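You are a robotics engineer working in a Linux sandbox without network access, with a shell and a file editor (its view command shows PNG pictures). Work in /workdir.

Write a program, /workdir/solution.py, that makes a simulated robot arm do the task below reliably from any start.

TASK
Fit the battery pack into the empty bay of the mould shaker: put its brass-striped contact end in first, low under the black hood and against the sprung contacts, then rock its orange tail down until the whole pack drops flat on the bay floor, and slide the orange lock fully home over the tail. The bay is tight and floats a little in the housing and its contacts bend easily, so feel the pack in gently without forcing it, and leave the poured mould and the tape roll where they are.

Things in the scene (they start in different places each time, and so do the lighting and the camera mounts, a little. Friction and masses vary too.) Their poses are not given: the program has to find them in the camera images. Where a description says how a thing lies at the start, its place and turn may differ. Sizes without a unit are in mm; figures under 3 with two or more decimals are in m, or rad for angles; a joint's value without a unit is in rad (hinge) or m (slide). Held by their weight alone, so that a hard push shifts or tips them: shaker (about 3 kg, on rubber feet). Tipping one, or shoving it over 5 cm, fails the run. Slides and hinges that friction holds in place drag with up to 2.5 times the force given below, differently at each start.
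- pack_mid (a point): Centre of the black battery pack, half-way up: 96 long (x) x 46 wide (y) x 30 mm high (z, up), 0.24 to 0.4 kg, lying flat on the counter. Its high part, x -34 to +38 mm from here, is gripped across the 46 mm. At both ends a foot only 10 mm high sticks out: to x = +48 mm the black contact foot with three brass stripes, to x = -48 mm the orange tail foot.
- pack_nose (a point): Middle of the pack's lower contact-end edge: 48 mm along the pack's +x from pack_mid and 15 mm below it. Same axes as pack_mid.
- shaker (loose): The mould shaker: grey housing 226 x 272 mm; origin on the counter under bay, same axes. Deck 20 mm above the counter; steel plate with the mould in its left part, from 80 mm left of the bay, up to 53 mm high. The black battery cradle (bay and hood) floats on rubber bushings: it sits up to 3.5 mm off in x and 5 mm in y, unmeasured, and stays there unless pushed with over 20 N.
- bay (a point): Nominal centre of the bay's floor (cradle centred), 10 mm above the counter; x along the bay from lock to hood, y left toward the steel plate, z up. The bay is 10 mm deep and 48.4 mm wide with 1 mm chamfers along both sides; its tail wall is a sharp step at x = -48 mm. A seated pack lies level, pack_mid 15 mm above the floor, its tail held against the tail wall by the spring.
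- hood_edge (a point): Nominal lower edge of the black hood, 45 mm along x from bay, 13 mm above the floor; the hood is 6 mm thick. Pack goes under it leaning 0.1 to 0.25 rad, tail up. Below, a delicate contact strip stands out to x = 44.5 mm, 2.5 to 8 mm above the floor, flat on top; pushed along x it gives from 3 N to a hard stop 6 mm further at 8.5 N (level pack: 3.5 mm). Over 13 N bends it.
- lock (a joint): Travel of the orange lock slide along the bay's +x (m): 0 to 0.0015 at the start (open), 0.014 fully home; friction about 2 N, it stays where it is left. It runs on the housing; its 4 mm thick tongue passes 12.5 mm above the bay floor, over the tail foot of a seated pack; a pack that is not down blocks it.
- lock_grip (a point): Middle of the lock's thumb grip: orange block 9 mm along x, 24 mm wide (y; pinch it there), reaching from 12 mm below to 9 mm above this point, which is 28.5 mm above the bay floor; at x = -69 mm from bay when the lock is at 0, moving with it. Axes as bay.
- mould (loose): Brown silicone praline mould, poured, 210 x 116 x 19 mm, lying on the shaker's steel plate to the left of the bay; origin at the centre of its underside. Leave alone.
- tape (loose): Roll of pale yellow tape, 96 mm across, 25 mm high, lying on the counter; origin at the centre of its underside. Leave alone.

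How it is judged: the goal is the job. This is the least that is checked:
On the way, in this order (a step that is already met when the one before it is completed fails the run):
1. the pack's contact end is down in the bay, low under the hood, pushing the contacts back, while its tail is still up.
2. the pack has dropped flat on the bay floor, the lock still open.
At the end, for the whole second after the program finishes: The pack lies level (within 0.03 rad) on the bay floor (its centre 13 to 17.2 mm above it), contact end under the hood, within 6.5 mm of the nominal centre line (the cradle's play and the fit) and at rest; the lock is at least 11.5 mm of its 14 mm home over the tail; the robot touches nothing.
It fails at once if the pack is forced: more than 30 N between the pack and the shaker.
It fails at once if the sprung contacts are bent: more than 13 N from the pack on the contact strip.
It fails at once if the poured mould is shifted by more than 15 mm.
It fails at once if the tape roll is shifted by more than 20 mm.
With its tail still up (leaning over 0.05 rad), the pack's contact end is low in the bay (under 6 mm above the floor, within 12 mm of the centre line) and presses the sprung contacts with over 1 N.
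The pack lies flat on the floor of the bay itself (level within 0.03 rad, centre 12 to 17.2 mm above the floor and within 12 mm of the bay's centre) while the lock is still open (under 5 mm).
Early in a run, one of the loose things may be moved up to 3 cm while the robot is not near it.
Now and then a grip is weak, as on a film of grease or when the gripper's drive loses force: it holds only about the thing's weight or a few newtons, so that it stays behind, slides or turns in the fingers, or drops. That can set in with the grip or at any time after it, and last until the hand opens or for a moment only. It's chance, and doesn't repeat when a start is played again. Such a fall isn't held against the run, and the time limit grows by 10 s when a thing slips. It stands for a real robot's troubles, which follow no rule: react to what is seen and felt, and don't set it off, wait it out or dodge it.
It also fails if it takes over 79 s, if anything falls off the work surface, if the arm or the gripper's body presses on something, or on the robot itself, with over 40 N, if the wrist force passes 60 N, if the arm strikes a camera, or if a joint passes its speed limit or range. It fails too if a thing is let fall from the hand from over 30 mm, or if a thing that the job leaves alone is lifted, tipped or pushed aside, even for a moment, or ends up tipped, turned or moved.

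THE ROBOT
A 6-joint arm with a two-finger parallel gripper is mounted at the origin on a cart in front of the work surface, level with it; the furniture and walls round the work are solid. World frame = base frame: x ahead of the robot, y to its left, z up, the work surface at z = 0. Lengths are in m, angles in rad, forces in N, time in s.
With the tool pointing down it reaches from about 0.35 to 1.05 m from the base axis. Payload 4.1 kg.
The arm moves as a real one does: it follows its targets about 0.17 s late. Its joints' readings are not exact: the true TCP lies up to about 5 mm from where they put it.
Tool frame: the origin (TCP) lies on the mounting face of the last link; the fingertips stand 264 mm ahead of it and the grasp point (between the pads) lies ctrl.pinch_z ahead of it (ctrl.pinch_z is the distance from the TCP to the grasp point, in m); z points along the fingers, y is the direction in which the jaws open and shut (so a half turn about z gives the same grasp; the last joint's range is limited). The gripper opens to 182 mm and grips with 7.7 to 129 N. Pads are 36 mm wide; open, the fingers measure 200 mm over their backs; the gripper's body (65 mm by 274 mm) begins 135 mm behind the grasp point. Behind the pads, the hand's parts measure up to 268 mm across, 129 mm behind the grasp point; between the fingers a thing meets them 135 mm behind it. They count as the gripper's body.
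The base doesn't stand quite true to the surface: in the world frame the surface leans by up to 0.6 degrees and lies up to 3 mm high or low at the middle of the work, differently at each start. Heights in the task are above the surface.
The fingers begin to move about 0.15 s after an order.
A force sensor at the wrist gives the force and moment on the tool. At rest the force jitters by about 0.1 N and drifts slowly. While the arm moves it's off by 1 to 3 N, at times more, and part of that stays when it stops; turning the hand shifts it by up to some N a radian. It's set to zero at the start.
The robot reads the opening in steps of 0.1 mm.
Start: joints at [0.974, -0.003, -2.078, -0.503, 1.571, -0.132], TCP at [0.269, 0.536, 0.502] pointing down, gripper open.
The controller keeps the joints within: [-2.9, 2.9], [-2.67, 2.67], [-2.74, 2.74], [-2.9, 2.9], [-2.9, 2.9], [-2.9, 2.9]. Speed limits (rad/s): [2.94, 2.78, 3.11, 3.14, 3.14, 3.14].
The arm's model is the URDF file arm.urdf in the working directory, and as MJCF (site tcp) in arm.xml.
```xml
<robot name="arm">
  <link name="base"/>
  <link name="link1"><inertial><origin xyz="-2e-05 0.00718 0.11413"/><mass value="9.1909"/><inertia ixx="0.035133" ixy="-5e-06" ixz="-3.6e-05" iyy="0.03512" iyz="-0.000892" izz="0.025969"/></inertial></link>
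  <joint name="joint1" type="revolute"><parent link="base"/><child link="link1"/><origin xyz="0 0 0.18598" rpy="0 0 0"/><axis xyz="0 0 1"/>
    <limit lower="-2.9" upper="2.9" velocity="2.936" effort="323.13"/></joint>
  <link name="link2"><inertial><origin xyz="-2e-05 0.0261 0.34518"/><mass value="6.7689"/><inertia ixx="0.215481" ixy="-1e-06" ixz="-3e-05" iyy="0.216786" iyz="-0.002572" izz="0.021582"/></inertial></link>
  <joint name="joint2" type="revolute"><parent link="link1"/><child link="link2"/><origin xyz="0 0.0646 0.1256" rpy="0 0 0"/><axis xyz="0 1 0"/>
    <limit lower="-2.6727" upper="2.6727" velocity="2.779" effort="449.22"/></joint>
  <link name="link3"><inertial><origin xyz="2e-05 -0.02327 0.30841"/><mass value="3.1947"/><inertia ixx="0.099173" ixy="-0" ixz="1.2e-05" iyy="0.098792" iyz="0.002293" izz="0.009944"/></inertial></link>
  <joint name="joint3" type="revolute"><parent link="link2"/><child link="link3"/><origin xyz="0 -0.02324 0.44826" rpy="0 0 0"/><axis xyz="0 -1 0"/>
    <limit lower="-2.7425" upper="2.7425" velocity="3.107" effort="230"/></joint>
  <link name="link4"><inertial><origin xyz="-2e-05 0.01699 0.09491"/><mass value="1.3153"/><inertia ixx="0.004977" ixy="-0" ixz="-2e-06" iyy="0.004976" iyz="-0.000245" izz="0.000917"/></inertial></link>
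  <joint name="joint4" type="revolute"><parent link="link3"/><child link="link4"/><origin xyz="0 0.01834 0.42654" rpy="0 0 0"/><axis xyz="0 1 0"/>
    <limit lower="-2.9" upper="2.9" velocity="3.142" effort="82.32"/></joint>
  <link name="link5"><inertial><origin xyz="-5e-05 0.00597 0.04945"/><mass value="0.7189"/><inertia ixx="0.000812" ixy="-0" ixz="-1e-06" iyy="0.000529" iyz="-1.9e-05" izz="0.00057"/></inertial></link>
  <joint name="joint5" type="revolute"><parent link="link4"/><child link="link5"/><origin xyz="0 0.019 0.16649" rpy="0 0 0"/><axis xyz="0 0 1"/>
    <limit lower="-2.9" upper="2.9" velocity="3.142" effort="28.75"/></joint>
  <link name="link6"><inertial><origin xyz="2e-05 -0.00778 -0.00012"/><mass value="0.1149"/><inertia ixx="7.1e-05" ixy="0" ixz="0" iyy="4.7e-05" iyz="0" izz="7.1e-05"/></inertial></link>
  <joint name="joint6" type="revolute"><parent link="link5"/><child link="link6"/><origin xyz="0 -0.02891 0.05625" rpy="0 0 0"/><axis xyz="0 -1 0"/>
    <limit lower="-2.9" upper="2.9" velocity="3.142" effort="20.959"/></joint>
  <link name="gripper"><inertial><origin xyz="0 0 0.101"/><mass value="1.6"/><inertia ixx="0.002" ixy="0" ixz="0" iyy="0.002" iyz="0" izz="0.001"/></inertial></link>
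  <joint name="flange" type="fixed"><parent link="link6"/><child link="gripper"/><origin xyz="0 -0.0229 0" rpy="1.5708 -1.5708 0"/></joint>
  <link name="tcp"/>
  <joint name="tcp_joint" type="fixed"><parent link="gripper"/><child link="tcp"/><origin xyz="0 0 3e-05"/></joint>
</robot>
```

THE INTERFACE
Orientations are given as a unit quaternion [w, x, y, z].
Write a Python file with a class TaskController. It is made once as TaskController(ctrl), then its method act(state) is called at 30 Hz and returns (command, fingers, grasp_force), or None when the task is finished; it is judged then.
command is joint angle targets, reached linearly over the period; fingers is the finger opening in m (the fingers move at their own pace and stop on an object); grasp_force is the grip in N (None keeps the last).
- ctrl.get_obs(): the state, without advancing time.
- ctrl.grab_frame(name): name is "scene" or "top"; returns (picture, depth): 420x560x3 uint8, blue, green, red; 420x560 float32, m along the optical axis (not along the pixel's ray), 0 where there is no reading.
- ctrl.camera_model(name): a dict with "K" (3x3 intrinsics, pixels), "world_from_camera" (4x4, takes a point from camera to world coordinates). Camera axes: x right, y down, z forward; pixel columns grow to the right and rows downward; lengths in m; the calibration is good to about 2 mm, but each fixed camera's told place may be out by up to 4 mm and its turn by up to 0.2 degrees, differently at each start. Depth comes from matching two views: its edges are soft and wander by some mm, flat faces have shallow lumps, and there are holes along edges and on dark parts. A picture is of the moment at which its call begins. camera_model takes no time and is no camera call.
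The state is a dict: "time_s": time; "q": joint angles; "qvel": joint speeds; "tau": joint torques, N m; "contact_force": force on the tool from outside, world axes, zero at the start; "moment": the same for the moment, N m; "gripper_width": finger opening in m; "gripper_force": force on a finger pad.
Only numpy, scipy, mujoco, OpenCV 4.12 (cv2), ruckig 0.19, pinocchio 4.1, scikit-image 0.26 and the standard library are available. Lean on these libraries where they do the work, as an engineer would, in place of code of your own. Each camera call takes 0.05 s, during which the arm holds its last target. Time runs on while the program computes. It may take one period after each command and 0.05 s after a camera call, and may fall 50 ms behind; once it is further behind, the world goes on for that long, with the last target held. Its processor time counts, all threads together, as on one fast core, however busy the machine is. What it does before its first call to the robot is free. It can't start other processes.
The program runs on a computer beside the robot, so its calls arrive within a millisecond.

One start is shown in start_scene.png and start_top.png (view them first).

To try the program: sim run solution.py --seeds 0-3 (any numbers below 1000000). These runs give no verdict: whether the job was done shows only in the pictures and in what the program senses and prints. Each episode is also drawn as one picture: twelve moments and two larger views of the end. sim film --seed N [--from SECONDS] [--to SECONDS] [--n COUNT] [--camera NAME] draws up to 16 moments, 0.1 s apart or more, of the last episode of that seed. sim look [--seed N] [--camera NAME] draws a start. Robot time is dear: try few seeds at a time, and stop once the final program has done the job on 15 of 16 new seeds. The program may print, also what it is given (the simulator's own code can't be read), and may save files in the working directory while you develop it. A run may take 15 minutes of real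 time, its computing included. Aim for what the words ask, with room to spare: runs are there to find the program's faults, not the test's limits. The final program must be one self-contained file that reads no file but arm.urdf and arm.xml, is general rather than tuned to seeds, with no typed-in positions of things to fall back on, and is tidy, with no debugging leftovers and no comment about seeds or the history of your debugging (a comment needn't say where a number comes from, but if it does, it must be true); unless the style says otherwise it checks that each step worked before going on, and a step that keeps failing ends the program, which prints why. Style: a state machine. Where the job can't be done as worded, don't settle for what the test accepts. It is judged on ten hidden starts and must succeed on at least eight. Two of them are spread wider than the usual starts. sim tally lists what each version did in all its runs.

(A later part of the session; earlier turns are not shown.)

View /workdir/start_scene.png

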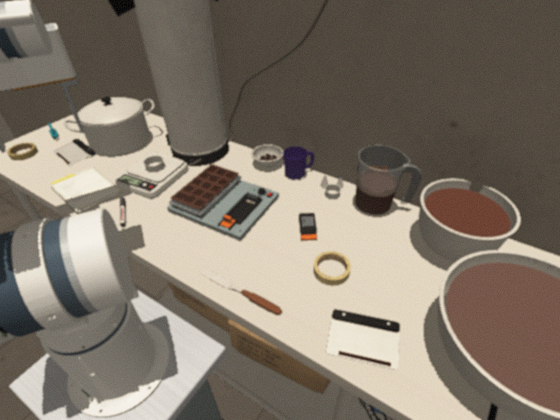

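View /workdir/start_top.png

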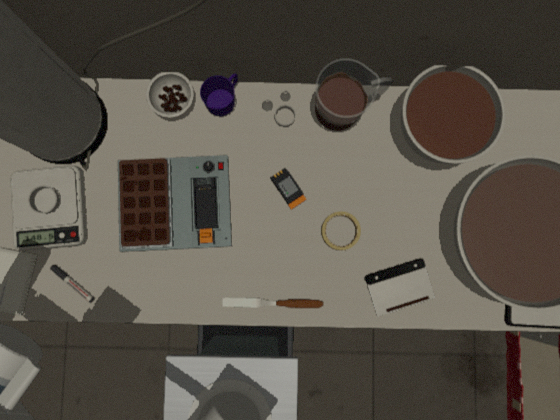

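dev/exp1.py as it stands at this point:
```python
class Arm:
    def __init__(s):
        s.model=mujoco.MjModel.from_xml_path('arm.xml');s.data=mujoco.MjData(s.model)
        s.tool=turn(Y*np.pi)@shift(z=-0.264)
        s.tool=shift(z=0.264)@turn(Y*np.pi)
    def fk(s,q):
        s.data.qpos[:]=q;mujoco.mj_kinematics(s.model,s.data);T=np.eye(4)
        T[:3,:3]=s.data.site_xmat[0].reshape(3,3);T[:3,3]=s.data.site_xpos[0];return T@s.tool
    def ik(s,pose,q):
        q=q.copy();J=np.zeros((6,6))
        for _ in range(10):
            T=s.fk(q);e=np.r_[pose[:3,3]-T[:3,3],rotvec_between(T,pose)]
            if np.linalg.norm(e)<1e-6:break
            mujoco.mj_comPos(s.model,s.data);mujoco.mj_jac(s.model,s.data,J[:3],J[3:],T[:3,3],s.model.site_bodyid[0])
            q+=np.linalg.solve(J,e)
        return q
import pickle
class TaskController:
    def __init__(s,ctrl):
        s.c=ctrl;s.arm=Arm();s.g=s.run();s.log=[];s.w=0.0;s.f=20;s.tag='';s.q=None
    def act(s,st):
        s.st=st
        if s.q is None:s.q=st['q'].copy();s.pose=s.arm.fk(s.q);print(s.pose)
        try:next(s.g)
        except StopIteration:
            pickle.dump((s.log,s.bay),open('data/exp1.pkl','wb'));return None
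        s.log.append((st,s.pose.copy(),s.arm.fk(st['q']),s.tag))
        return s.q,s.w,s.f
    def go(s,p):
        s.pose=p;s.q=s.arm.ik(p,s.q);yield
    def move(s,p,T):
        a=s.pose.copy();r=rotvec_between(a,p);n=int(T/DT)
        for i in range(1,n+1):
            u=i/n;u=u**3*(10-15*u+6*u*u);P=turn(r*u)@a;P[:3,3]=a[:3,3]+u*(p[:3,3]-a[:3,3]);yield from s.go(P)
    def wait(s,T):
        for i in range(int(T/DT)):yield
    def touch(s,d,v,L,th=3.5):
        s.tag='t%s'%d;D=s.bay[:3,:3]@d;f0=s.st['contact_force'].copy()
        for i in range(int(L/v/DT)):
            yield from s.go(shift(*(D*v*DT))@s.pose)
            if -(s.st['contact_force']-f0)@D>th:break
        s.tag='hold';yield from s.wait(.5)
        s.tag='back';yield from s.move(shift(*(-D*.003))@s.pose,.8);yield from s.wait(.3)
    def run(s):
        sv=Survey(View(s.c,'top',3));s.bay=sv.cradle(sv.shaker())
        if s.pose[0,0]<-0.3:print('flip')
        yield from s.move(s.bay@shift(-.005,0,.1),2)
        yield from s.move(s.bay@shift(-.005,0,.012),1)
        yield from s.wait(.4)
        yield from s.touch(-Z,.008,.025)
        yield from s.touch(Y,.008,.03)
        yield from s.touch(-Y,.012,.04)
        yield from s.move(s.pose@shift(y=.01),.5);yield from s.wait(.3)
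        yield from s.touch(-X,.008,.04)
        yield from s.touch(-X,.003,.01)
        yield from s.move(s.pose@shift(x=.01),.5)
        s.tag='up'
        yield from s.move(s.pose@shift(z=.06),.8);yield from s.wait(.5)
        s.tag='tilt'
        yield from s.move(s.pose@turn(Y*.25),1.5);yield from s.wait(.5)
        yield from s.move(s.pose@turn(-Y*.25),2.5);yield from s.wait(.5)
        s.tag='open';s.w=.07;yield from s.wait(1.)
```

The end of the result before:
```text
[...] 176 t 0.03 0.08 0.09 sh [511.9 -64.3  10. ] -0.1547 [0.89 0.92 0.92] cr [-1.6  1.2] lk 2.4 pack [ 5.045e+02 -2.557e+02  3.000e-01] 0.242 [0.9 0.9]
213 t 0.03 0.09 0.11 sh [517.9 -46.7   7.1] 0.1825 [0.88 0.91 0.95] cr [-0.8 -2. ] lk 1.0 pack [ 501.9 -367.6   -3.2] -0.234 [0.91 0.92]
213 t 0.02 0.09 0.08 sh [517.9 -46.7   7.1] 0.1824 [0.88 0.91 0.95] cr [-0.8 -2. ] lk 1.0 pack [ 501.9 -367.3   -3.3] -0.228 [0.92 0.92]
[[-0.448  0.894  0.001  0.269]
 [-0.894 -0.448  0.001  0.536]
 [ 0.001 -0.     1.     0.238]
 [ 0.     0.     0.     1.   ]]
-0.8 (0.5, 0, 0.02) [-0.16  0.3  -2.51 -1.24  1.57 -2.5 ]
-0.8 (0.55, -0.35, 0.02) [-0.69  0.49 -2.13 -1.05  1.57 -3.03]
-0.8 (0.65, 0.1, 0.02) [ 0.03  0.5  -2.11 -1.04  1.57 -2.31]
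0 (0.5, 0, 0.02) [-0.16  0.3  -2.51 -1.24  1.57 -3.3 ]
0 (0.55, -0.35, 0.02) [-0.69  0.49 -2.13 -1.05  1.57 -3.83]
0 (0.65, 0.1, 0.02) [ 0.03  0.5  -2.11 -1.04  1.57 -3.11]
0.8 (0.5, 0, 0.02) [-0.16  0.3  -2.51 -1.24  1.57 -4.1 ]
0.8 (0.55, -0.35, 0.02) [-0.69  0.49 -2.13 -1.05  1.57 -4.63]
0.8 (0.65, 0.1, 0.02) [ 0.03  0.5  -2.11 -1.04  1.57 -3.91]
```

```bash
cd /workdir; sed -i 's/s.tool=shift(z=0.264)@turn(Y\*np.pi)/s.tool=shift(z=0.264)@turn(X*np.pi)/' dev/exp1.py; cat dev/p1_vision.py dev/exp1.py > dev/e.py; sim run dev/e.py --seeds 0
cat > dev/show.py <<'E'
import pickle,numpy as np,sys
log,bay=pickle.load(open(sys.argv[1],'rb'));B=np.linalg.inv(bay);R=bay[:3,:3]
t0,t1=float(sys.argv[2]),float(sys.argv[3]);k=int(sys.argv[4])
f=lambda v,p=2:' '.join('%7.*f'%(p,x) for x in v)
for st,c,m,tag in log[::k]:
    if t0<=st['time_s']<=t1:
        c=B@c;m=B@m
        print('%5.2f'%st['time_s'],f(c[:3,3]*1e3),'|',f(m[:3,3]*1e3),'%6.3f'%-m[2,0],'|',f(st['contact_force']@R),'|',f(st['moment']@R),'%5.1f %5.1f'%(st['gripper_width']*1e3,st['gripper_force']),tag[:14])
E
python dev/show.py data/exp1.pkl 0 40 3
```

```text
seed 0: ran (33.57 s, 0.15 s of it while the program computed)
  peaks (forces smoothed over 0.04 s; joint_speed as a share of its limit): {'wrist_N': 30.9, 'joint_speed': 0.39}
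  printed:
    [[ 4.49131296e-01 -8.93465397e-01  8.14215047e-04  2.69188836e-01]
     [ 8.93464636e-01  4.49131991e-01  1.18304608e-03  5.35699480e-01]
     [-1.42270076e-03  1.96129333e-04  9.99998969e-01  2.37465460e-01]
     [ 0.00000000e+00  0.00000000e+00  0.00000000e+00  1.00000000e+00]]
seed 0 drawn, picture: /workdir/pics/film_7_0.png
1 run
 0.00 -308.99  478.38  219.83 | -309.01  478.40  219.84  0.006 |    0.00    0.00    0.00 |    0.00   -0.00    0.00 182.2   0.0 
 0.40 -308.20  477.12  219.52 | -309.01  478.40  219.84  0.006 |    0.06    0.14    0.07 |   -0.00   -0.00    0.00 182.2   0.0 
 0.50 -304.99  472.07  218.25 | -309.01  478.40  219.84  0.006 |    0.01   -0.04    0.02 |    0.00    0.00    0.01 176.7   0.0 
 0.60 -298.22  461.42  215.59 | -308.82  478.43  220.80  0.005 |   -1.13    0.95    0.09 |    0.12    0.08    0.03 155.1   0.0 
 0.70 -287.27  444.18  211.27 | -305.62  473.78  220.70  0.003 |   -1.67    1.30    0.89 |    0.15    0.07    0.01 130.4   0.0 
 0.80 -271.96  420.10  205.23 | -298.14  461.41  216.81  0.004 |   -1.43    1.48   -0.38 |    0.12    0.08   -0.00 105.5   0.0 
 0.90 -252.52  389.51  197.57 | -286.51  442.65  211.37  0.005 |   -1.10    0.10   -0.35 |    0.10    0.07   -0.00  80.6   0.0 
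 1.00 -229.48  353.25  188.49 | -270.83  418.76  205.55  0.005 |    0.06    1.55   -0.76 |    0.11    0.06   -0.01  55.5   0.0 
 1.10 -203.63  312.58  178.30 | -251.22  388.78  198.28  0.004 |    0.32    1.00   -0.17 |    0.11    0.04   -0.00  30.6   0.0 
 1.20 -175.95  269.01  167.39 | -228.12  353.21  189.51  0.003 |    1.77    2.46   -0.48 |    0.08    0.01   -0.01   7.0   0.0 
 1.30 -147.51  224.26  156.18 | -202.22  313.34  179.65  0.002 |   -0.82   -0.41   -0.38 |    0.05   -0.01    0.00   0.8   0.0 
 1.40 -119.45  180.11  145.12 | -174.50  270.66  169.09  0.000 |    1.39    2.13   -0.79 |    0.01   -0.04   -0.01   0.4   0.0 
 1.50  -92.88  138.29  134.64 | -146.10  226.73  158.19 -0.001 |    2.69    1.00   -0.08 |   -0.02   -0.07   -0.02   0.4   0.0 
 1.60  -68.80  100.41  125.15 | -117.99  183.31  148.49 -0.005 |    2.46    0.28    0.50 |   -0.06   -0.08   -0.02   0.4   0.0 
 1.70  -48.09   67.81  116.99 |  -91.09  142.04  139.94 -0.009 |    3.32   -1.64    0.02 |   -0.10   -0.12   -0.03   0.4   0.0 
 1.80  -31.36   41.49  110.39 |  -67.48  104.03  130.60 -0.009 |    2.34   -1.70   -0.62 |   -0.15   -0.14   -0.03   0.4   0.0 
 1.90  -18.96   21.97  105.50 |  -48.31   70.80  121.32 -0.007 |    5.17   -3.01    0.40 |   -0.16   -0.22   -0.03   0.4   0.0 
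 2.00  -10.84    9.19  102.30 |  -36.13   43.35  111.13  0.001 |    4.35   -3.55    0.21 |   -0.19   -0.18   -0.03   0.4   0.0 
 2.10   -6.55    2.43  100.61 |  -26.88   23.07  103.82  0.006 |    3.42   -3.48    0.12 |   -0.20   -0.14   -0.04   0.4   0.0 
 2.20   -5.11    0.17  100.04 |  -18.39    9.76  100.74  0.006 |    2.67   -4.02   -0.33 |   -0.18   -0.13   -0.04   0.4   0.0 
 2.30   -5.00    0.00   99.97 |  -11.62    3.38  100.07  0.003 |    3.66   -2.50    0.31 |   -0.15   -0.17   -0.04   0.4   0.0 
 2.40   -5.00    0.00   98.31 |   -7.81    0.87  100.10  0.001 |    3.69   -2.82   -0.46 |   -0.13   -0.14   -0.04   0.4   0.0 
 2.50   -5.00    0.00   92.37 |   -6.11    0.41   99.99 -0.001 |    3.33   -2.80    0.18 |   -0.09   -0.12   -0.04   0.4   0.0 
 2.60   -5.00    0.00   81.53 |   -4.00    0.48   98.83 -0.004 |    3.03   -2.95    0.37 |   -0.08   -0.06   -0.04   0.4   0.0 
 2.70   -5.00    0.00   66.87 |    0.41    0.60   95.48 -0.011 |    3.61   -2.06    0.48 |   -0.09   -0.12   -0.04   0.4   0.0 
 2.80   -5.00    0.00   50.52 |    3.17    0.62   86.42 -0.015 |    4.67   -2.51    0.24 |   -0.10   -0.13   -0.05   0.4   0.0 
 2.90   -5.00    0.00   35.02 |    2.90    0.52   71.73 -0.014 |    4.20   -3.19    0.83 |   -0.09   -0.09   -0.05   0.4   0.0 
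 3.00   -5.00    0.00   22.72 |    2.26    0.41   55.23 -0.012 |    3.17   -4.35    0.47 |   -0.08   -0.09   -0.04   0.4   0.0 
 3.10   -5.00    0.00   15.12 |    1.49    0.29   39.47 -0.009 |    4.03   -1.52    0.06 |   -0.09   -0.09   -0.05   0.4   0.0 
 3.20   -5.00    0.00   12.24 |    0.61    0.19   26.69 -0.006 |    3.27   -3.23   -0.74 |   -0.09   -0.09   -0.04   0.4   0.0 
 3.30   -5.00    0.00   12.00 |   -0.18    0.11   18.45 -0.004 |    3.89   -2.90   -0.88 |   -0.10   -0.12   -0.05   0.4   0.0 
 3.40   -5.00    0.00   12.00 |   -1.72    0.04   14.53 -0.003 |    3.22   -2.95   -0.23 |   -0.09   -0.08   -0.04   0.4   0.0 
 3.50   -5.00    0.00   12.00 |   -2.73    0.00   13.68 -0.003 |    3.40   -2.36   -0.14 |   -0.08   -0.08   -0.04   0.4   0.0 
 3.60   -5.00    0.00   12.00 |   -3.23   -0.02   13.54 -0.003 |    3.11   -2.53   -0.17 |   -0.08   -0.09   -0.04   0.4   0.0 
 3.70   -5.00    0.00   11.73 |   -3.64   -0.03   13.36 -0.003 |    3.39   -2.64   -0.00 |   -0.09   -0.10   -0.04   0.4   0.0 t[-0. -0. -1.]
 3.80   -5.00    0.00   10.93 |   -3.96   -0.05   13.10 -0.003 |    3.66   -2.68    0.11 |   -0.09   -0.10   -0.04   0.4   0.0 t[-0. -0. -1.]
 3.90   -5.00   -0.00   10.13 |   -4.35   -0.07   12.23 -0.002 |    3.72   -2.98   -0.32 |   -0.09   -0.10   -0.04   0.4   0.0 t[-0. -0. -1.]
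 4.00   -5.00   -0.00    9.33 |   -4.72   -0.09   11.12 -0.001 |    2.94   -2.41   -0.07 |   -0.09   -0.10   -0.04   0.4   0.0 t[-0. -0. -1.]
 4.10   -5.00   -0.00    8.53 |   -4.93   -0.10   10.12 -0.000 |    3.56   -2.75    0.02 |   -0.08   -0.11   -0.03   0.4   0.0 t[-0. -0. -1.]
 4.20   -5.00   -0.00    7.73 |   -4.99   -0.11    9.26  0.000 |    3.63   -2.60    0.28 |   -0.08   -0.11   -0.04   0.4   0.0 t[-0. -0. -1.]
 4.30   -5.00   -0.00    6.93 |   -5.00    0.20    8.48  0.000 |    3.69   -2.45    0.20 |   -0.05   -0.12   -0.03   0.4   0.0 t[-0. -0. -1.]
 4.40   -5.00   -0.00    6.13 |   -5.01    0.34    7.69  0.000 |    3.18   -2.60    0.02 |   -0.09   -0.12   -0.03   0.4   0.0 t[-0. -0. -1.]
 4.50   -5.00   -0.00    5.33 |   -5.01    0.33    6.90  0.000 |    3.71   -2.63   -0.01 |   -0.09   -0.11   -0.04   0.4   0.0 t[-0. -0. -1.]
 4.60   -5.00   -0.00    4.53 |   -5.01    0.33    6.10  0.000 |    3.69   -2.46    0.02 |   -0.10   -0.11   -0.04   0.4   0.0 t[-0. -0. -1.]
 4.70   -5.00   -0.00    3.73 |   -5.01    0.33    5.30  0.000 |    3.32   -2.72    0.17 |   -0.08   -0.10   -0.03   0.4   0.0 t[-0. -0. -1.]
 4.80   -5.00   -0.00    2.93 |   -5.01    0.32    4.50  0.000 |    3.51   -2.70   -0.18 |   -0.09   -0.11   -0.03   0.4   0.0 t[-0. -0. -1.]
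 4.90   -5.00   -0.00    2.13 |   -5.01    0.31    3.70  0.000 |    3.62   -2.67    0.01 |   -0.10   -0.10   -0.04   0.4   0.0 t[-0. -0. -1.]
 5.00   -5.00   -0.00    1.33 |   -5.01    0.31    2.90  0.000 |    3.53   -2.72    0.05 |   -0.09   -0.11   -0.04   0.4   0.0 t[-0. -0. -1.]
 5.10   -5.00   -0.00    0.53 |   -5.00    0.31    2.10  0.000 |    3.30   -2.74   -0.25 |   -0.09   -0.11   -0.04   0.4   0.0 t[-0. -0. -1.]
 5.20   -5.00   -0.00   -0.27 |   -5.00    0.30    1.30  0.000 |    3.31   -3.03   -0.21 |   -0.10   -0.10   -0.03   0.4   0.0 t[-0. -0. -1.]
 5.30   -5.00   -0.00   -1.07 |   -5.01    0.30    0.50  0.000 |    3.69   -2.68   -0.13 |   -0.09   -0.11   -0.04   0.4   0.0 t[-0. -0. -1.]
 5.40   -5.00   -0.00   -1.87 |   -5.00    0.29   -0.30  0.000 |    3.22   -2.41   -0.32 |   -0.09   -0.11   -0.05   0.4   0.0 t[-0. -0. -1.]
 5.50   -5.00   -0.00   -2.67 |   -5.00    0.29   -1.10  0.000 |    3.27   -2.94   -0.12 |   -0.10   -0.10   -0.03   0.4   0.0 t[-0. -0. -1.]
 5.60   -5.00   -0.00   -3.20 |   -4.97    0.28   -1.87 -0.000 |    1.49   -3.15    4.32 |   -0.17    0.46   -0.05   0.4   2.2 hold
 5.70   -5.00   -0.00   -3.20 |   -4.52    0.31   -2.18 -0.002 |   -6.79   -3.14   21.71 |   -0.25    2.88   -0.05   0.4  10.8 hold
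 5.80   -5.00   -0.00   -3.20 |   -4.27    0.31   -2.27 -0.002 |   -9.28   -3.16   27.15 |   -0.27    3.73   -0.05   0.4  13.5 hold
 5.90   -5.00   -0.00   -3.20 |   -4.22    0.32   -2.28 -0.003 |  -10.11   -3.17   27.74 |   -0.28    3.92   -0.06   0.4  13.8 hold
 6.00   -5.00   -0.00   -3.20 |   -4.23    0.32   -2.28 -0.003 |   -9.86   -3.13   27.75 |   -0.28    3.93   -0.05   0.4  13.8 hold
 6.10   -5.00   -0.00   -3.20 |   -4.22    0.32   -2.28 -0.003 |  -10.23   -2.99   27.81 |   -0.28    3.95   -0.06   0.4  13.8 back
 6.20   -5.00   -0.00   -3.09 |   -4.22    0.32   -2.28 -0.003 |  -10.19   -3.11   27.75 |   -0.28    3.95   -0.05   0.4  13.8 back
 6.30   -5.00   -0.00   -2.74 |   -4.22    0.32   -2.27 -0.003 |  -10.27   -3.21   27.69 |   -0.29    3.95   -0.06   0.4  13.8 back
 6.40   -5.00   -0.00   -2.16 |   -4.22    0.32   -2.27 -0.003 |  -10.27   -3.32   27.63 |   -0.28    3.96   -0.05   0.4  13.8 back
 6.50   -5.00   -0.00   -1.47 |   -4.22    0.32   -2.27 -0.003 |  -10.08   -2.97   27.69 |   -0.28    3.95   -0.06   0.4  13.8 back
 6.60   -5.00   -0.00   -0.83 |   -4.23    0.32   -2.28 -0.003 |  -10.14   -3.25   27.74 |   -0.28    3.96   -0.06   0.4  13.8 back
 6.70   -5.00   -0.00   -0.39 |   -4.22    0.32   -2.28 -0.003 |  -10.08   -3.15   27.31 |   -0.28    3.93   -0.06   0.4  13.7 back
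 6.80   -5.00   -0.00   -0.22 |   -3.97    0.32   -1.86 -0.004 |    1.21   -2.74    5.66 |   -0.14    0.60   -0.05   0.4   2.4 back
 6.90   -5.00   -0.00   -0.20 |   -4.28    0.31   -1.81 -0.003 |    4.51   -2.80    3.41 |   -0.09   -0.45   -0.03   0.4   1.4 back
 7.00   -5.00   -0.00   -0.20 |   -5.06    0.29   -1.78 -0.000 |    4.12   -2.36    1.61 |   -0.09   -0.30   -0.04   0.4   0.8 back
 7.10   -5.00   -0.00   -0.20 |   -5.47    0.27   -1.42  0.001 |    3.41   -2.40    0.01 |   -0.08   -0.10   -0.04   0.4   0.0 back
 7.20   -5.00    0.27   -0.20 |   -5.38    0.28   -0.89  0.000 |    3.41   -2.44   -0.08 |   -0.09   -0.11   -0.04   0.4   0.0 t[0. 1. 0.]
 7.30   -5.00    1.07   -0.20 |   -5.35    0.28   -0.59  0.000 |    3.62   -2.53   -0.12 |   -0.09   -0.11   -0.04   0.4   0.0 t[0. 1. 0.]
 7.40   -5.00    1.87   -0.20 |   -5.43    0.28   -0.53  0.001 |    3.55   -2.63    0.12 |   -0.09   -0.12   -0.04   0.4   0.0 t[0. 1. 0.]
 7.50   -5.00    2.67   -0.20 |   -5.56    0.27   -0.61  0.001 |    3.69   -2.79   -0.08 |   -0.09   -0.12   -0.05   0.4   0.0 t[0. 1. 0.]
 7.60   -5.00    3.47   -0.20 |   -5.69    0.26   -0.70  0.001 |    3.65   -2.61   -0.16 |   -0.09   -0.12   -0.04   0.4   0.0 t[0. 1. 0.]
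 7.70   -5.00    4.27   -0.20 |   -5.79    0.26   -0.77  0.002 |    3.66   -2.55   -0.18 |   -0.09   -0.12   -0.05   0.4   0.0 t[0. 1. 0.]
 7.80   -5.00    5.07   -0.20 |   -5.94    0.53   -0.83  0.002 |    3.87   -2.57   -0.12 |   -0.13   -0.12   -0.05   0.4   0.0 t[0. 1. 0.]
 7.90   -5.00    5.87   -0.20 |   -6.37    2.19   -0.90  0.002 |    3.47   -2.26    0.15 |   -0.09   -0.13   -0.04   0.4   0.0 t[0. 1. 0.]
 8.00   -5.00    6.67   -0.20 |   -6.83    4.02   -0.97  0.003 |    3.31   -2.78   -0.00 |   -0.08   -0.11   -0.03   0.4   0.0 t[0. 1. 0.]
 8.10   -5.00    7.47   -0.20 |   -7.22    5.51   -1.02  0.003 |    3.74   -2.29    0.24 |   -0.08   -0.12   -0.05   0.4   0.0 t[0. 1. 0.]
 8.20   -5.00    8.27   -0.20 |   -7.05    6.70   -0.85  0.002 |    3.13   -2.59   -0.15 |   -0.09   -0.09   -0.04   0.4   0.0 t[0. 1. 0.]
 8.30   -5.00    9.07   -0.20 |   -5.63    7.51   -0.09  0.000 |    3.88   -2.98    0.05 |   -0.12   -0.12   -0.05   0.4   0.0 t[0. 1. 0.]
 8.40   -5.00    9.87   -0.20 |   -4.95    8.14    0.29 -0.001 |    3.51   -2.99    0.24 |   -0.09   -0.12   -0.03   0.4   0.0 t[0. 1. 0.]
 8.50   -5.00   10.67   -0.20 |   -4.77    8.97    0.44 -0.001 |    3.63   -2.59   -0.00 |   -0.10   -0.11   -0.03   0.4   0.0 t[0. 1. 0.]
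 8.60   -5.00   11.47   -0.20 |   -4.65    9.77    0.57 -0.002 |    3.56   -2.88   -0.13 |   -0.10   -0.11   -0.05   0.4   0.0 t[0. 1. 0.]
 8.70   -5.00   12.27   -0.20 |   -4.51   10.57    0.70 -0.002 |    3.54   -2.92    0.01 |   -0.09   -0.10   -0.04   0.4   0.0 t[0. 1. 0.]
 8.80   -5.00   13.07   -0.20 |   -4.41   11.38    0.82 -0.002 |    3.72   -2.72   -0.13 |   -0.09   -0.10   -0.03   0.4   0.0 t[0. 1. 0.]
 8.90   -5.00   13.87   -0.20 |   -4.32   12.18    0.92 -0.002 |    3.34   -2.91   -0.14 |   -0.10   -0.09   -0.04   0.4   0.0 t[0. 1. 0.]
 9.00   -5.00   14.13   -0.20 |   -4.37   12.62    0.64 -0.002 |    3.60   -6.70    1.97 |   -1.09   -0.15   -0.06   0.4   1.8 hold
 9.10   -5.00   14.13   -0.20 |   -4.39   12.72    0.34 -0.002 |    3.41   -9.03    3.19 |   -1.83   -0.16   -0.06   0.4   3.2 hold
 9.20   -5.00   14.13   -0.20 |   -4.38   12.73    0.23 -0.001 |    3.34   -9.78    3.67 |   -1.98   -0.10   -0.07   0.4   3.5 hold
 9.30   -5.00   14.13   -0.20 |   -4.39   12.74    0.23 -0.001 |    3.31   -9.94    3.80 |   -2.02   -0.08   -0.06   0.4   3.6 hold
 9.40   -5.00   14.13   -0.20 |   -4.39   12.74    0.23 -0.001 |    3.50   -9.94    3.74 |   -2.03   -0.08   -0.06   0.4   3.6 hold
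 9.50   -5.00   14.12   -0.20 |   -4.38   12.74    0.23 -0.001 |    3.14   -9.97    3.66 |   -2.02   -0.08   -0.06   0.4   3.6 back
 9.60   -5.00   13.94   -0.20 |   -4.38   12.74    0.23 -0.001 |    3.32   -9.92    3.88 |   -2.03   -0.08   -0.07   0.4   3.6 back
 9.70   -5.00   13.50   -0.20 |   -4.39   12.73    0.23 -0.001 |    3.26   -9.99    3.90 |   -2.03   -0.08   -0.07   0.4   3.6 back
 9.80   -5.00   12.87   -0.20 |   -4.38   12.74    0.24 -0.001 |    3.27   -9.74    3.65 |   -2.03   -0.08   -0.07   0.4   3.6 back
 9.90   -5.00   12.17   -0.20 |   -4.38   12.74    0.24 -0.001 |    3.23   -9.78    3.71 |   -2.03   -0.09   -0.06   0.4   3.6 back
10.00   -5.00   11.59   -0.20 |   -4.39   12.74    0.23 -0.001 |    3.44   -9.96    3.79 |   -2.03   -0.08   -0.07   0.4   3.6 back
10.10   -5.00   11.24   -0.20 |   -4.39   12.74    0.23 -0.001 |    3.23  -10.06    3.88 |   -2.03   -0.08   -0.07   0.4   3.6 back
10.20   -5.00   11.14   -0.20 |   -4.39   12.73    0.23 -0.001 |    3.31  -10.04    3.86 |   -2.02   -0.08   -0.07   0.4   3.6 back
10.30   -5.00   11.13   -0.20 |   -4.39   12.74    0.23 -0.001 |    3.30  -10.03    3.94 |   -2.03   -0.08   -0.06   0.4   3.6 back
10.40   -5.00   11.13   -0.20 |   -4.38   12.74    0.23 -0.001 |    3.24   -9.91    3.80 |   -2.03   -0.09   -0.06   0.4   3.6 back
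10.50   -5.00   11.13   -0.20 |   -4.39   12.74    0.23 -0.001 |    3.33   -9.80    3.92 |   -2.03   -0.09   -0.06   0.4   3.6 back
10.60   -5.00   10.33   -0.20 |   -4.39   12.74    0.23 -0.001 |    3.55   -9.79    4.08 |   -2.03   -0.08   -0.07   0.4   3.6 t[-0. -1. -0.]
10.70   -5.00    9.13   -0.20 |   -4.39   12.73    0.23 -0.001 |    3.54   -9.91    3.91 |   -2.03   -0.08   -0.07   0.4   3.6 t[-0. -1. -0.]
10.80   -5.00    7.93   -0.20 |   -4.39   12.74    0.23 -0.001 |    3.22  -10.07    3.74 |   -2.05   -0.11   -0.08   0.4   3.6 t[-0. -1. -0.]
10.90   -5.00    6.73   -0.20 |   -4.38   12.73    0.23 -0.001 |    3.62  -10.01    3.64 |   -2.09   -0.16   -0.11   0.4   3.7 t[-0. -1. -0.]
11.00   -5.00    5.53   -0.20 |   -4.38   12.72    0.23 -0.001 |    3.71   -9.49    3.11 |   -2.05   -0.17   -0.11   0.4   3.7 t[-0. -1. -0.]
< truncated lines 118-217 >
...29   -2.47   -0.09   0.4   4.7 t[-1. -0. -0.]
21.10  -42.53   18.13   -0.20 |  -37.15   18.47    1.76 -0.007 |   11.96   -2.62   -3.68 |   -0.13   -2.51   -0.09   0.4   4.6 t[-1. -0. -0.]
21.20  -42.83   18.13   -0.20 |  -37.41   18.46    1.78 -0.007 |   12.02   -2.18   -3.68 |   -0.00   -2.53   -0.09   0.4   4.5 t[-1. -0. -0.]
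21.30  -43.13   18.13   -0.20 |  -37.69   18.45    1.78 -0.007 |   12.03   -1.57   -3.88 |    0.09   -2.54   -0.09   0.4   4.5 t[-1. -0. -0.]
21.40  -43.43   18.13   -0.20 |  -37.97   18.44    1.79 -0.007 |   12.12   -1.34   -3.70 |    0.16   -2.55   -0.10   0.4   4.5 t[-1. -0. -0.]
21.50  -43.73   18.13   -0.20 |  -38.25   18.42    1.79 -0.007 |   12.03   -1.36   -4.02 |    0.21   -2.55   -0.10   0.4   4.5 t[-1. -0. -0.]
21.60  -44.03   18.13   -0.20 |  -38.51   18.40    1.82 -0.007 |   12.57   -1.43   -3.46 |    0.21   -2.61   -0.10   0.4   4.4 t[-1. -0. -0.]
21.70  -44.33   18.13   -0.20 |  -38.77   18.38    1.84 -0.007 |   12.03   -1.40   -3.87 |    0.26   -2.58   -0.10   0.4   4.4 t[-1. -0. -0.]
21.80  -44.63   18.13   -0.20 |  -39.06   18.36    1.84 -0.007 |   12.38   -1.02   -3.73 |    0.29   -2.58   -0.10   0.4   4.4 t[-1. -0. -0.]
21.90  -44.93   18.13   -0.20 |  -39.35   18.34    1.84 -0.007 |   12.19   -0.98   -3.62 |    0.31   -2.59   -0.12   0.4   4.5 t[-1. -0. -0.]
22.00  -45.23   18.13   -0.20 |  -39.64   18.32    1.84 -0.007 |   12.07   -0.91   -3.45 |    0.33   -2.58   -0.12   0.4   4.5 t[-1. -0. -0.]
22.10  -45.53   18.13   -0.20 |  -39.94   18.30    1.84 -0.007 |   12.19   -1.00   -3.34 |    0.35   -2.58   -0.11   0.4   4.5 t[-1. -0. -0.]
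22.20  -45.83   18.13   -0.20 |  -40.22   18.27    1.85 -0.007 |   12.31   -0.88   -3.74 |    0.35   -2.59   -0.12   0.4   4.5 t[-1. -0. -0.]
22.30  -46.13   18.13   -0.20 |  -40.51   18.25    1.85 -0.007 |   12.24   -0.72   -3.65 |    0.35   -2.60   -0.12   0.4   4.5 t[-1. -0. -0.]
22.40  -46.43   18.13   -0.20 |  -40.80   18.22    1.85 -0.007 |   12.15   -0.82   -3.63 |    0.34   -2.60   -0.12   0.4   4.6 t[-1. -0. -0.]
22.50  -46.73   18.13   -0.20 |  -41.09   18.20    1.86 -0.007 |   12.34   -0.89   -3.57 |    0.34   -2.61   -0.12   0.4   4.6 t[-1. -0. -0.]
22.60  -47.03   18.13   -0.20 |  -41.37   18.18    1.86 -0.007 |   12.14   -0.86   -3.55 |    0.34   -2.60   -0.12   0.4   4.6 t[-1. -0. -0.]
22.70  -47.33   18.13   -0.20 |  -41.66   18.16    1.86 -0.007 |   12.28   -0.88   -3.72 |    0.33   -2.61   -0.13   0.4   4.7 t[-1. -0. -0.]
22.80  -47.63   18.13   -0.20 |  -41.94   18.13    1.87 -0.007 |   12.45   -0.89   -3.71 |    0.34   -2.63   -0.13   0.4   4.7 t[-1. -0. -0.]
22.90  -47.73   18.13   -0.20 |  -42.23   18.11    1.87 -0.007 |   12.37   -0.90   -3.59 |    0.33   -2.61   -0.14   0.4   4.7 hold
23.00  -47.73   18.13   -0.20 |  -42.49   18.09    1.87 -0.007 |   12.31   -1.10   -3.48 |    0.32   -2.60   -0.14   0.4   4.8 hold
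23.10  -47.73   18.13   -0.20 |  -42.59   18.09    1.88 -0.007 |   12.33   -0.98   -3.46 |    0.32   -2.61   -0.14   0.4   4.7 hold
23.20  -47.73   18.13   -0.20 |  -42.61   18.08    1.88 -0.007 |   12.38   -1.15   -3.40 |    0.32   -2.62   -0.14   0.4   4.7 hold
23.30  -47.73   18.13   -0.20 |  -42.61   18.08    1.88 -0.007 |   12.51   -1.06   -3.49 |    0.31   -2.63   -0.14   0.4   4.7 hold
23.40  -47.72   18.13   -0.20 |  -42.61   18.08    1.89 -0.007 |   12.53   -1.13   -3.41 |    0.32   -2.63   -0.14   0.4   4.8 back
23.50  -47.54   18.13   -0.20 |  -42.61   18.09    1.88 -0.007 |   12.64   -1.15   -3.51 |    0.32   -2.64   -0.14   0.4   4.8 back
23.60  -47.10   18.13   -0.20 |  -42.62   18.08    1.88 -0.007 |   12.48   -0.96   -3.43 |    0.31   -2.63   -0.13   0.4   4.8 back
23.70  -46.47   18.13   -0.20 |  -42.62   18.08    1.88 -0.007 |   12.58   -1.20   -3.24 |    0.31   -2.63   -0.14   0.4   4.8 back
23.80  -45.77   18.13   -0.20 |  -42.61   18.08    1.89 -0.007 |   12.49   -1.16   -3.37 |    0.31   -2.62   -0.13   0.4   4.8 back
23.90  -45.19   18.13   -0.20 |  -42.61   18.08    1.89 -0.007 |   12.50   -1.02   -3.43 |    0.30   -2.62   -0.14   0.4   4.8 back
24.00  -44.84   18.13   -0.20 |  -42.61   18.08    1.88 -0.007 |   12.32   -1.26   -3.54 |    0.31   -2.62   -0.14   0.4   4.8 back
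24.10  -44.74   18.13   -0.20 |  -42.61   18.08    1.88 -0.007 |   12.47   -1.26   -3.49 |    0.31   -2.63   -0.14   0.4   4.8 back
24.20  -44.73   18.13   -0.20 |  -42.61   18.08    1.88 -0.007 |   12.61   -1.15   -3.46 |    0.32   -2.63   -0.14   0.4   4.8 back
24.30  -44.73   18.13   -0.20 |  -42.61   18.08    1.88 -0.007 |   12.61   -1.26   -3.51 |    0.31   -2.62   -0.14   0.4   4.8 back
24.40  -44.73   18.13   -0.20 |  -42.61   18.08    1.89 -0.007 |   12.49   -1.24   -3.61 |    0.32   -2.63   -0.14   0.4   4.8 back
24.50  -44.54   18.13   -0.20 |  -42.61   18.08    1.89 -0.007 |   12.50   -1.30   -3.56 |    0.31   -2.63   -0.14   0.4   4.8 back
24.60  -42.63   18.13   -0.20 |  -42.61   18.08    1.88 -0.007 |   12.57   -1.10   -3.50 |    0.31   -2.63   -0.13   0.4   4.8 back
24.70  -39.11   18.13   -0.20 |  -42.61   18.08    1.88 -0.007 |   12.43   -1.17   -3.76 |    0.31   -2.63   -0.13   0.4   4.8 back
24.80  -35.95   18.13   -0.20 |  -41.57   18.16    2.33 -0.008 |    2.77   -2.31    0.27 |   -0.07   -0.05   -0.05   0.4   0.0 back
24.90  -34.76   18.13   -0.20 |  -39.10   18.32    1.99 -0.007 |    2.62   -3.72    0.11 |   -0.45    0.08   -0.05   0.4   0.6 back
25.00  -34.73   18.13    0.11 |  -36.31   18.44    1.21 -0.004 |    1.44   -7.92    1.10 |   -1.48    0.41   -0.11   0.4   2.5 up
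25.10  -34.73   18.13    3.67 |  -35.14   18.48    0.57 -0.003 |    1.16   -9.69    2.17 |   -2.00    0.50   -0.13   0.4   3.5 up
25.20  -34.73   18.13   12.39 |  -35.66   18.42    0.03  0.001 |    5.78   -9.67    2.21 |   -2.01   -0.72   -0.15   0.4   3.5 up
25.30  -34.73   18.13   25.13 |  -37.76   18.34    1.42  0.009 |    4.01   -6.85   -2.30 |   -1.16   -0.25   -0.09   0.4   1.9 up
25.40  -34.73   18.13   39.00 |  -38.76   18.41    8.88  0.012 |    2.97   -2.52   -0.92 |   -0.10   -0.12   -0.04   0.4   0.0 up
25.50  -34.73   18.13   50.67 |  -38.04   18.54   21.28  0.010 |    4.10   -2.61   -0.77 |   -0.09   -0.12   -0.03   0.4   0.0 up
25.60  -34.73   18.13   57.67 |  -36.77   18.73   35.17  0.006 |    4.34   -3.59   -0.56 |   -0.08   -0.13   -0.04   0.4   0.0 up
25.70  -34.73   18.13   59.76 |  -35.57   18.89   47.16  0.002 |    2.74   -3.23    1.10 |   -0.10   -0.12   -0.03   0.4   0.0 up
25.80  -34.73   18.13   59.80 |  -34.94   18.98   54.68  0.000 |    3.03   -2.94    0.36 |   -0.09   -0.11   -0.04   0.4   0.0 up
25.90  -34.73   18.13   59.80 |  -35.15   18.98   57.54  0.001 |    3.47   -2.47    0.17 |   -0.10   -0.11   -0.04   0.4   0.0 up
26.00  -34.73   18.13   59.80 |  -35.70   18.93   57.98  0.002 |    3.46   -2.65    0.02 |   -0.08   -0.10   -0.04   0.4   0.0 up
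26.10  -34.73   18.13   59.80 |  -35.87   18.92   58.15  0.003 |    3.56   -2.75    0.32 |   -0.09   -0.12   -0.04   0.4   0.0 up
26.20  -34.73   18.13   59.80 |  -35.63   18.95   58.63  0.002 |    3.30   -2.98   -0.35 |   -0.09   -0.12   -0.04   0.4   0.0 up
26.30  -34.73   18.13   59.80 |  -35.34   18.97   59.13  0.001 |    3.59   -2.55   -0.47 |   -0.09   -0.10   -0.04   0.4   0.0 tilt
26.40  -34.73   18.13   59.80 |  -35.17   18.99   59.45  0.001 |    3.49   -2.83   -0.04 |   -0.09   -0.11   -0.03   0.4   0.0 tilt
26.50  -34.73   18.13   59.80 |  -35.24   18.98   59.50  0.002 |    3.22   -2.73    0.06 |   -0.10   -0.10   -0.04   0.4   0.0 tilt
26.60  -34.73   18.13   59.80 |  -35.49   18.96   59.38  0.006 |    2.97   -2.83   -0.03 |   -0.09   -0.10   -0.03   0.4   0.0 tilt
26.70  -34.73   18.13   59.80 |  -35.69   19.53   59.30  0.015 |    3.13   -2.36   -0.35 |   -0.09   -0.11   -0.04   0.4   0.0 tilt
26.80  -34.73   18.13   59.80 |  -35.68   19.77   59.36  0.029 |    3.05   -3.06   -0.20 |   -0.10   -0.15   -0.05   0.4   0.0 tilt
26.90  -34.73   18.13   59.80 |  -35.66   20.22   59.45  0.048 |    2.98   -2.85   -0.47 |   -0.10   -0.18   -0.04   0.4   0.0 tilt
27.00  -34.73   18.13   59.80 |  -35.54   20.66   59.85  0.072 |    2.70   -2.70   -0.16 |   -0.07   -0.22   -0.04   0.4   0.0 tilt
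27.10  -34.73   18.13   59.80 |  -34.67   20.47   61.26  0.097 |    4.11   -2.46   -0.83 |   -0.10   -0.29   -0.03   0.4   0.0 tilt
27.20  -34.73   18.13   59.80 |  -33.58   20.46   62.91  0.123 |    2.85   -3.02   -0.03 |   -0.09   -0.33   -0.01   0.4   0.0 tilt
27.30  -34.73   18.13   59.80 |  -33.21   20.47   63.33  0.152 |    3.88   -2.73   -1.33 |   -0.10   -0.39   -0.02   0.4   0.0 tilt
27.40  -34.73   18.13   59.80 |  -33.09   20.45   63.36  0.179 |    3.49   -2.66   -0.54 |   -0.09   -0.44   -0.02   0.4   0.0 tilt
27.50  -34.73   18.13   59.80 |  -32.94   20.44   63.40  0.201 |    3.47   -2.11   -0.34 |   -0.09   -0.48   -0.02   0.4   0.0 tilt
27.60  -34.73   18.13   59.80 |  -32.86   20.32   63.30  0.219 |    3.33   -2.39   -0.37 |   -0.08   -0.51   -0.02   0.4   0.0 tilt
27.70  -34.73   18.13   59.80 |  -33.33   19.68   62.27  0.232 |    3.41   -2.68   -1.09 |   -0.09   -0.55   -0.02   0.4   0.0 tilt
27.80  -34.73   18.13   59.80 |  -34.05   18.99   61.04  0.241 |    3.50   -2.36   -0.88 |   -0.10   -0.54   -0.01   0.4   0.0 tilt
27.90  -34.73   18.13   59.80 |  -34.59   18.53   60.28  0.245 |    3.42   -2.85   -0.94 |   -0.09   -0.56   -0.02   0.4   0.0 tilt
28.00  -34.73   18.13   59.80 |  -34.84   18.29   59.97  0.247 |    3.20   -2.57   -0.80 |   -0.09   -0.55   -0.01   0.4   0.0 tilt
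28.10  -34.73   18.13   59.80 |  -34.85   18.19   59.89  0.247 |    3.34   -2.61   -0.69 |   -0.09   -0.55   -0.02   0.4   0.0 tilt
28.20  -34.73   18.13   59.80 |  -34.81   18.15   59.86  0.247 |    3.14   -2.57   -1.04 |   -0.10   -0.55   -0.01   0.4   0.0 tilt
28.30  -34.73   18.13   59.80 |  -34.78   18.14   59.84  0.247 |    3.21   -2.40   -0.83 |   -0.09   -0.56   -0.02   0.4   0.0 tilt
28.40  -34.73   18.13   59.80 |  -34.77   18.14   59.81  0.247 |    3.10   -2.58   -0.78 |   -0.09   -0.55   -0.02   0.4   0.0 tilt
28.50  -34.73   18.13   59.80 |  -34.77   18.14   59.81  0.247 |    3.21   -2.78   -0.87 |   -0.09   -0.54   -0.01   0.4   0.0 tilt
28.60  -34.73   18.13   59.80 |  -34.77   18.14   59.81  0.247 |    3.38   -2.40   -0.79 |   -0.09   -0.56   -0.01   0.4   0.0 tilt
28.70  -34.73   18.13   59.80 |  -34.77   18.14   59.80  0.247 |    3.23   -2.69   -0.82 |   -0.09   -0.55   -0.01   0.4   0.0 tilt
28.80  -34.73   18.13   59.80 |  -32.97   18.26   60.49  0.243 |    3.21   -2.99   -0.83 |   -0.10   -0.54   -0.01   0.4   0.0 tilt
28.90  -34.73   18.13   59.80 |  -31.57   18.35   60.47  0.235 |    3.77   -2.87   -0.58 |   -0.09   -0.59   -0.02   0.4   0.0 tilt
29.00  -34.73   18.13   59.80 |  -33.43   18.22   59.31  0.229 |    3.89   -2.63   -0.60 |   -0.10   -0.52   -0.02   0.4   0.0 tilt
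29.10  -34.73   18.13   59.80 |  -34.30   18.16   59.24  0.219 |    3.53   -2.51   -0.65 |   -0.10   -0.50   -0.02   0.4   0.0 tilt
29.20  -34.73   18.13   59.80 |  -34.28   18.17   59.65  0.205 |    3.60   -3.19   -0.62 |   -0.10   -0.48   -0.02   0.4   0.0 tilt
29.30  -34.73   18.13   59.80 |  -34.22   18.18   59.87  0.190 |    3.29   -2.76   -0.62 |   -0.10   -0.46   -0.02   0.4   0.0 tilt
29.40  -34.73   18.13   59.80 |  -34.26   18.17   59.89  0.174 |    3.20   -2.85   -0.45 |   -0.10   -0.43   -0.02   0.4   0.0 tilt
29.50  -34.73   18.13   59.80 |  -34.28   17.95   59.85  0.157 |    2.96   -1.74   -0.40 |   -0.07   -0.39   -0.03   0.4   0.0 tilt
29.60  -34.73   18.13   59.80 |  -34.23   17.12   59.81  0.139 |    3.01   -2.39   -1.01 |   -0.11   -0.36   -0.03   0.4   0.0 tilt
29.70  -34.73   18.13   59.80 |  -34.18   16.77   59.80  0.121 |    3.95   -2.55   -1.13 |   -0.10   -0.34   -0.03   0.4   0.0 tilt
29.80  -34.73   18.13   59.80 |  -34.12   16.39   59.81  0.103 |    3.23   -2.20   -0.29 |   -0.10   -0.30   -0.04   0.4   0.0 tilt
29.90  -34.73   18.13   59.80 |  -34.09   16.02   59.79  0.085 |    3.60   -2.20   -0.90 |   -0.09   -0.25   -0.03   0.4   0.0 tilt
30.00  -34.73   18.13   59.80 |  -34.07   15.66   59.77  0.068 |    3.45   -2.43   -0.70 |   -0.09   -0.23   -0.03   0.4   0.0 tilt
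30.10  -34.73   18.13   59.80 |  -34.14   15.59   59.75  0.053 |    3.37   -3.14    0.30 |   -0.11   -0.20   -0.03   0.4   0.0 tilt
30.20  -34.73   18.13   59.80 |  -34.39   16.55   59.78  0.039 |    3.51   -2.79   -0.18 |   -0.08   -0.18   -0.03   0.4   0.0 tilt
30.30  -34.73   18.13   59.80 |  -34.50   17.39   60.01  0.027 |    3.84   -2.55   -0.28 |   -0.08   -0.16   -0.04   0.4   0.0 tilt
30.40  -34.73   18.13   59.80 |  -34.46   17.91   60.34  0.017 |    3.73   -2.53   -0.17 |   -0.09   -0.13   -0.04   0.4   0.0 tilt
30.50  -34.73   18.13   59.80 |  -34.33   18.15   60.69  0.009 |    3.75   -2.52   -0.15 |   -0.09   -0.13   -0.04   0.4   0.0 tilt
30.60  -34.73   18.13   59.80 |  -34.19   18.24   60.98  0.003 |    3.71   -2.90    0.14 |   -0.09   -0.11   -0.04   0.4   0.0 tilt
30.70  -34.73   18.13   59.80 |  -34.06   18.26   61.20 -0.001 |    3.40   -2.50   -0.00 |   -0.09   -0.12   -0.04   0.4   0.0 tilt
30.80  -34.73   18.13   59.80 |  -33.96   18.25   61.32 -0.002 |    3.52   -2.59    0.10 |   -0.09   -0.12   -0.04   0.4   0.0 tilt
30.90  -34.73   18.13   59.80 |  -34.16   18.22   60.84 -0.002 |    3.54   -2.75    0.17 |   -0.09   -0.11   -0.05   0.4   0.0 tilt
31.00  -34.73   18.13   59.80 |  -34.44   18.18   60.30 -0.001 |    3.44   -2.79    0.22 |   -0.09   -0.11   -0.04   0.4   0.0 tilt
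31.10  -34.73   18.13   59.80 |  -34.59   18.16   60.01 -0.000 |    3.47   -2.70    0.34 |   -0.09   -0.12   -0.04   0.4   0.0 tilt
31.20  -34.73   18.13   59.80 |  -34.65   18.15   59.90 -0.000 |    3.64   -2.61    0.14 |   -0.10   -0.11   -0.04   0.4   0.0 tilt
31.30  -34.73   18.13   59.80 |  -34.68   18.15   59.86 -0.000 |    3.48   -2.63    0.29 |   -0.09   -0.12   -0.05   0.4   0.0 open
31.40  -34.73   18.13   59.80 |  -34.70   18.14   59.84 -0.000 |    3.60   -2.70    0.10 |   -0.09   -0.12   -0.03   0.4   0.0 open
31.50  -34.73   18.13   59.80 |  -34.71   18.14   59.83 -0.000 |    3.70   -2.58    0.06 |   -0.09   -0.12   -0.04  12.3   0.0 open
31.60  -34.73   18.13   59.80 |  -34.72   18.15   59.81 -0.000 |    3.69   -2.78   -0.01 |   -0.09   -0.11   -0.05  35.6   0.0 open
31.70  -34.73   18.13   59.80 |  -34.73   18.14   59.81 -0.000 |    3.74   -2.64    0.02 |   -0.09   -0.12   -0.04  60.3   0.0 open
31.80  -34.73   18.13   59.80 |  -34.73   18.14   59.80 -0.000 |    3.65   -2.91    0.20 |   -0.09   -0.11   -0.05  68.8   0.0 open
31.90  -34.73   18.13   59.80 |  -34.73   18.14   59.80 -0.000 |    3.52   -2.69   -0.22 |   -0.09   -0.12   -0.04  69.9   0.0 open
32.00  -34.73   18.13   59.80 |  -34.73   18.14   59.81 -0.000 |    3.73   -2.63    0.03 |   -0.08   -0.11   -0.04  70.0   0.0 open
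32.10  -34.73   18.13   59.80 |  -34.73   18.14   59.81 -0.000 |    3.69   -2.74   -0.05 |   -0.09   -0.11   -0.03  70.0   0.0 open
32.20  -34.73   18.13   59.80 |  -34.73   18.14   59.81 -0.000 |    3.71   -2.68    0.13 |   -0.09   -0.12   -0.04  70.0   0.0 open
```

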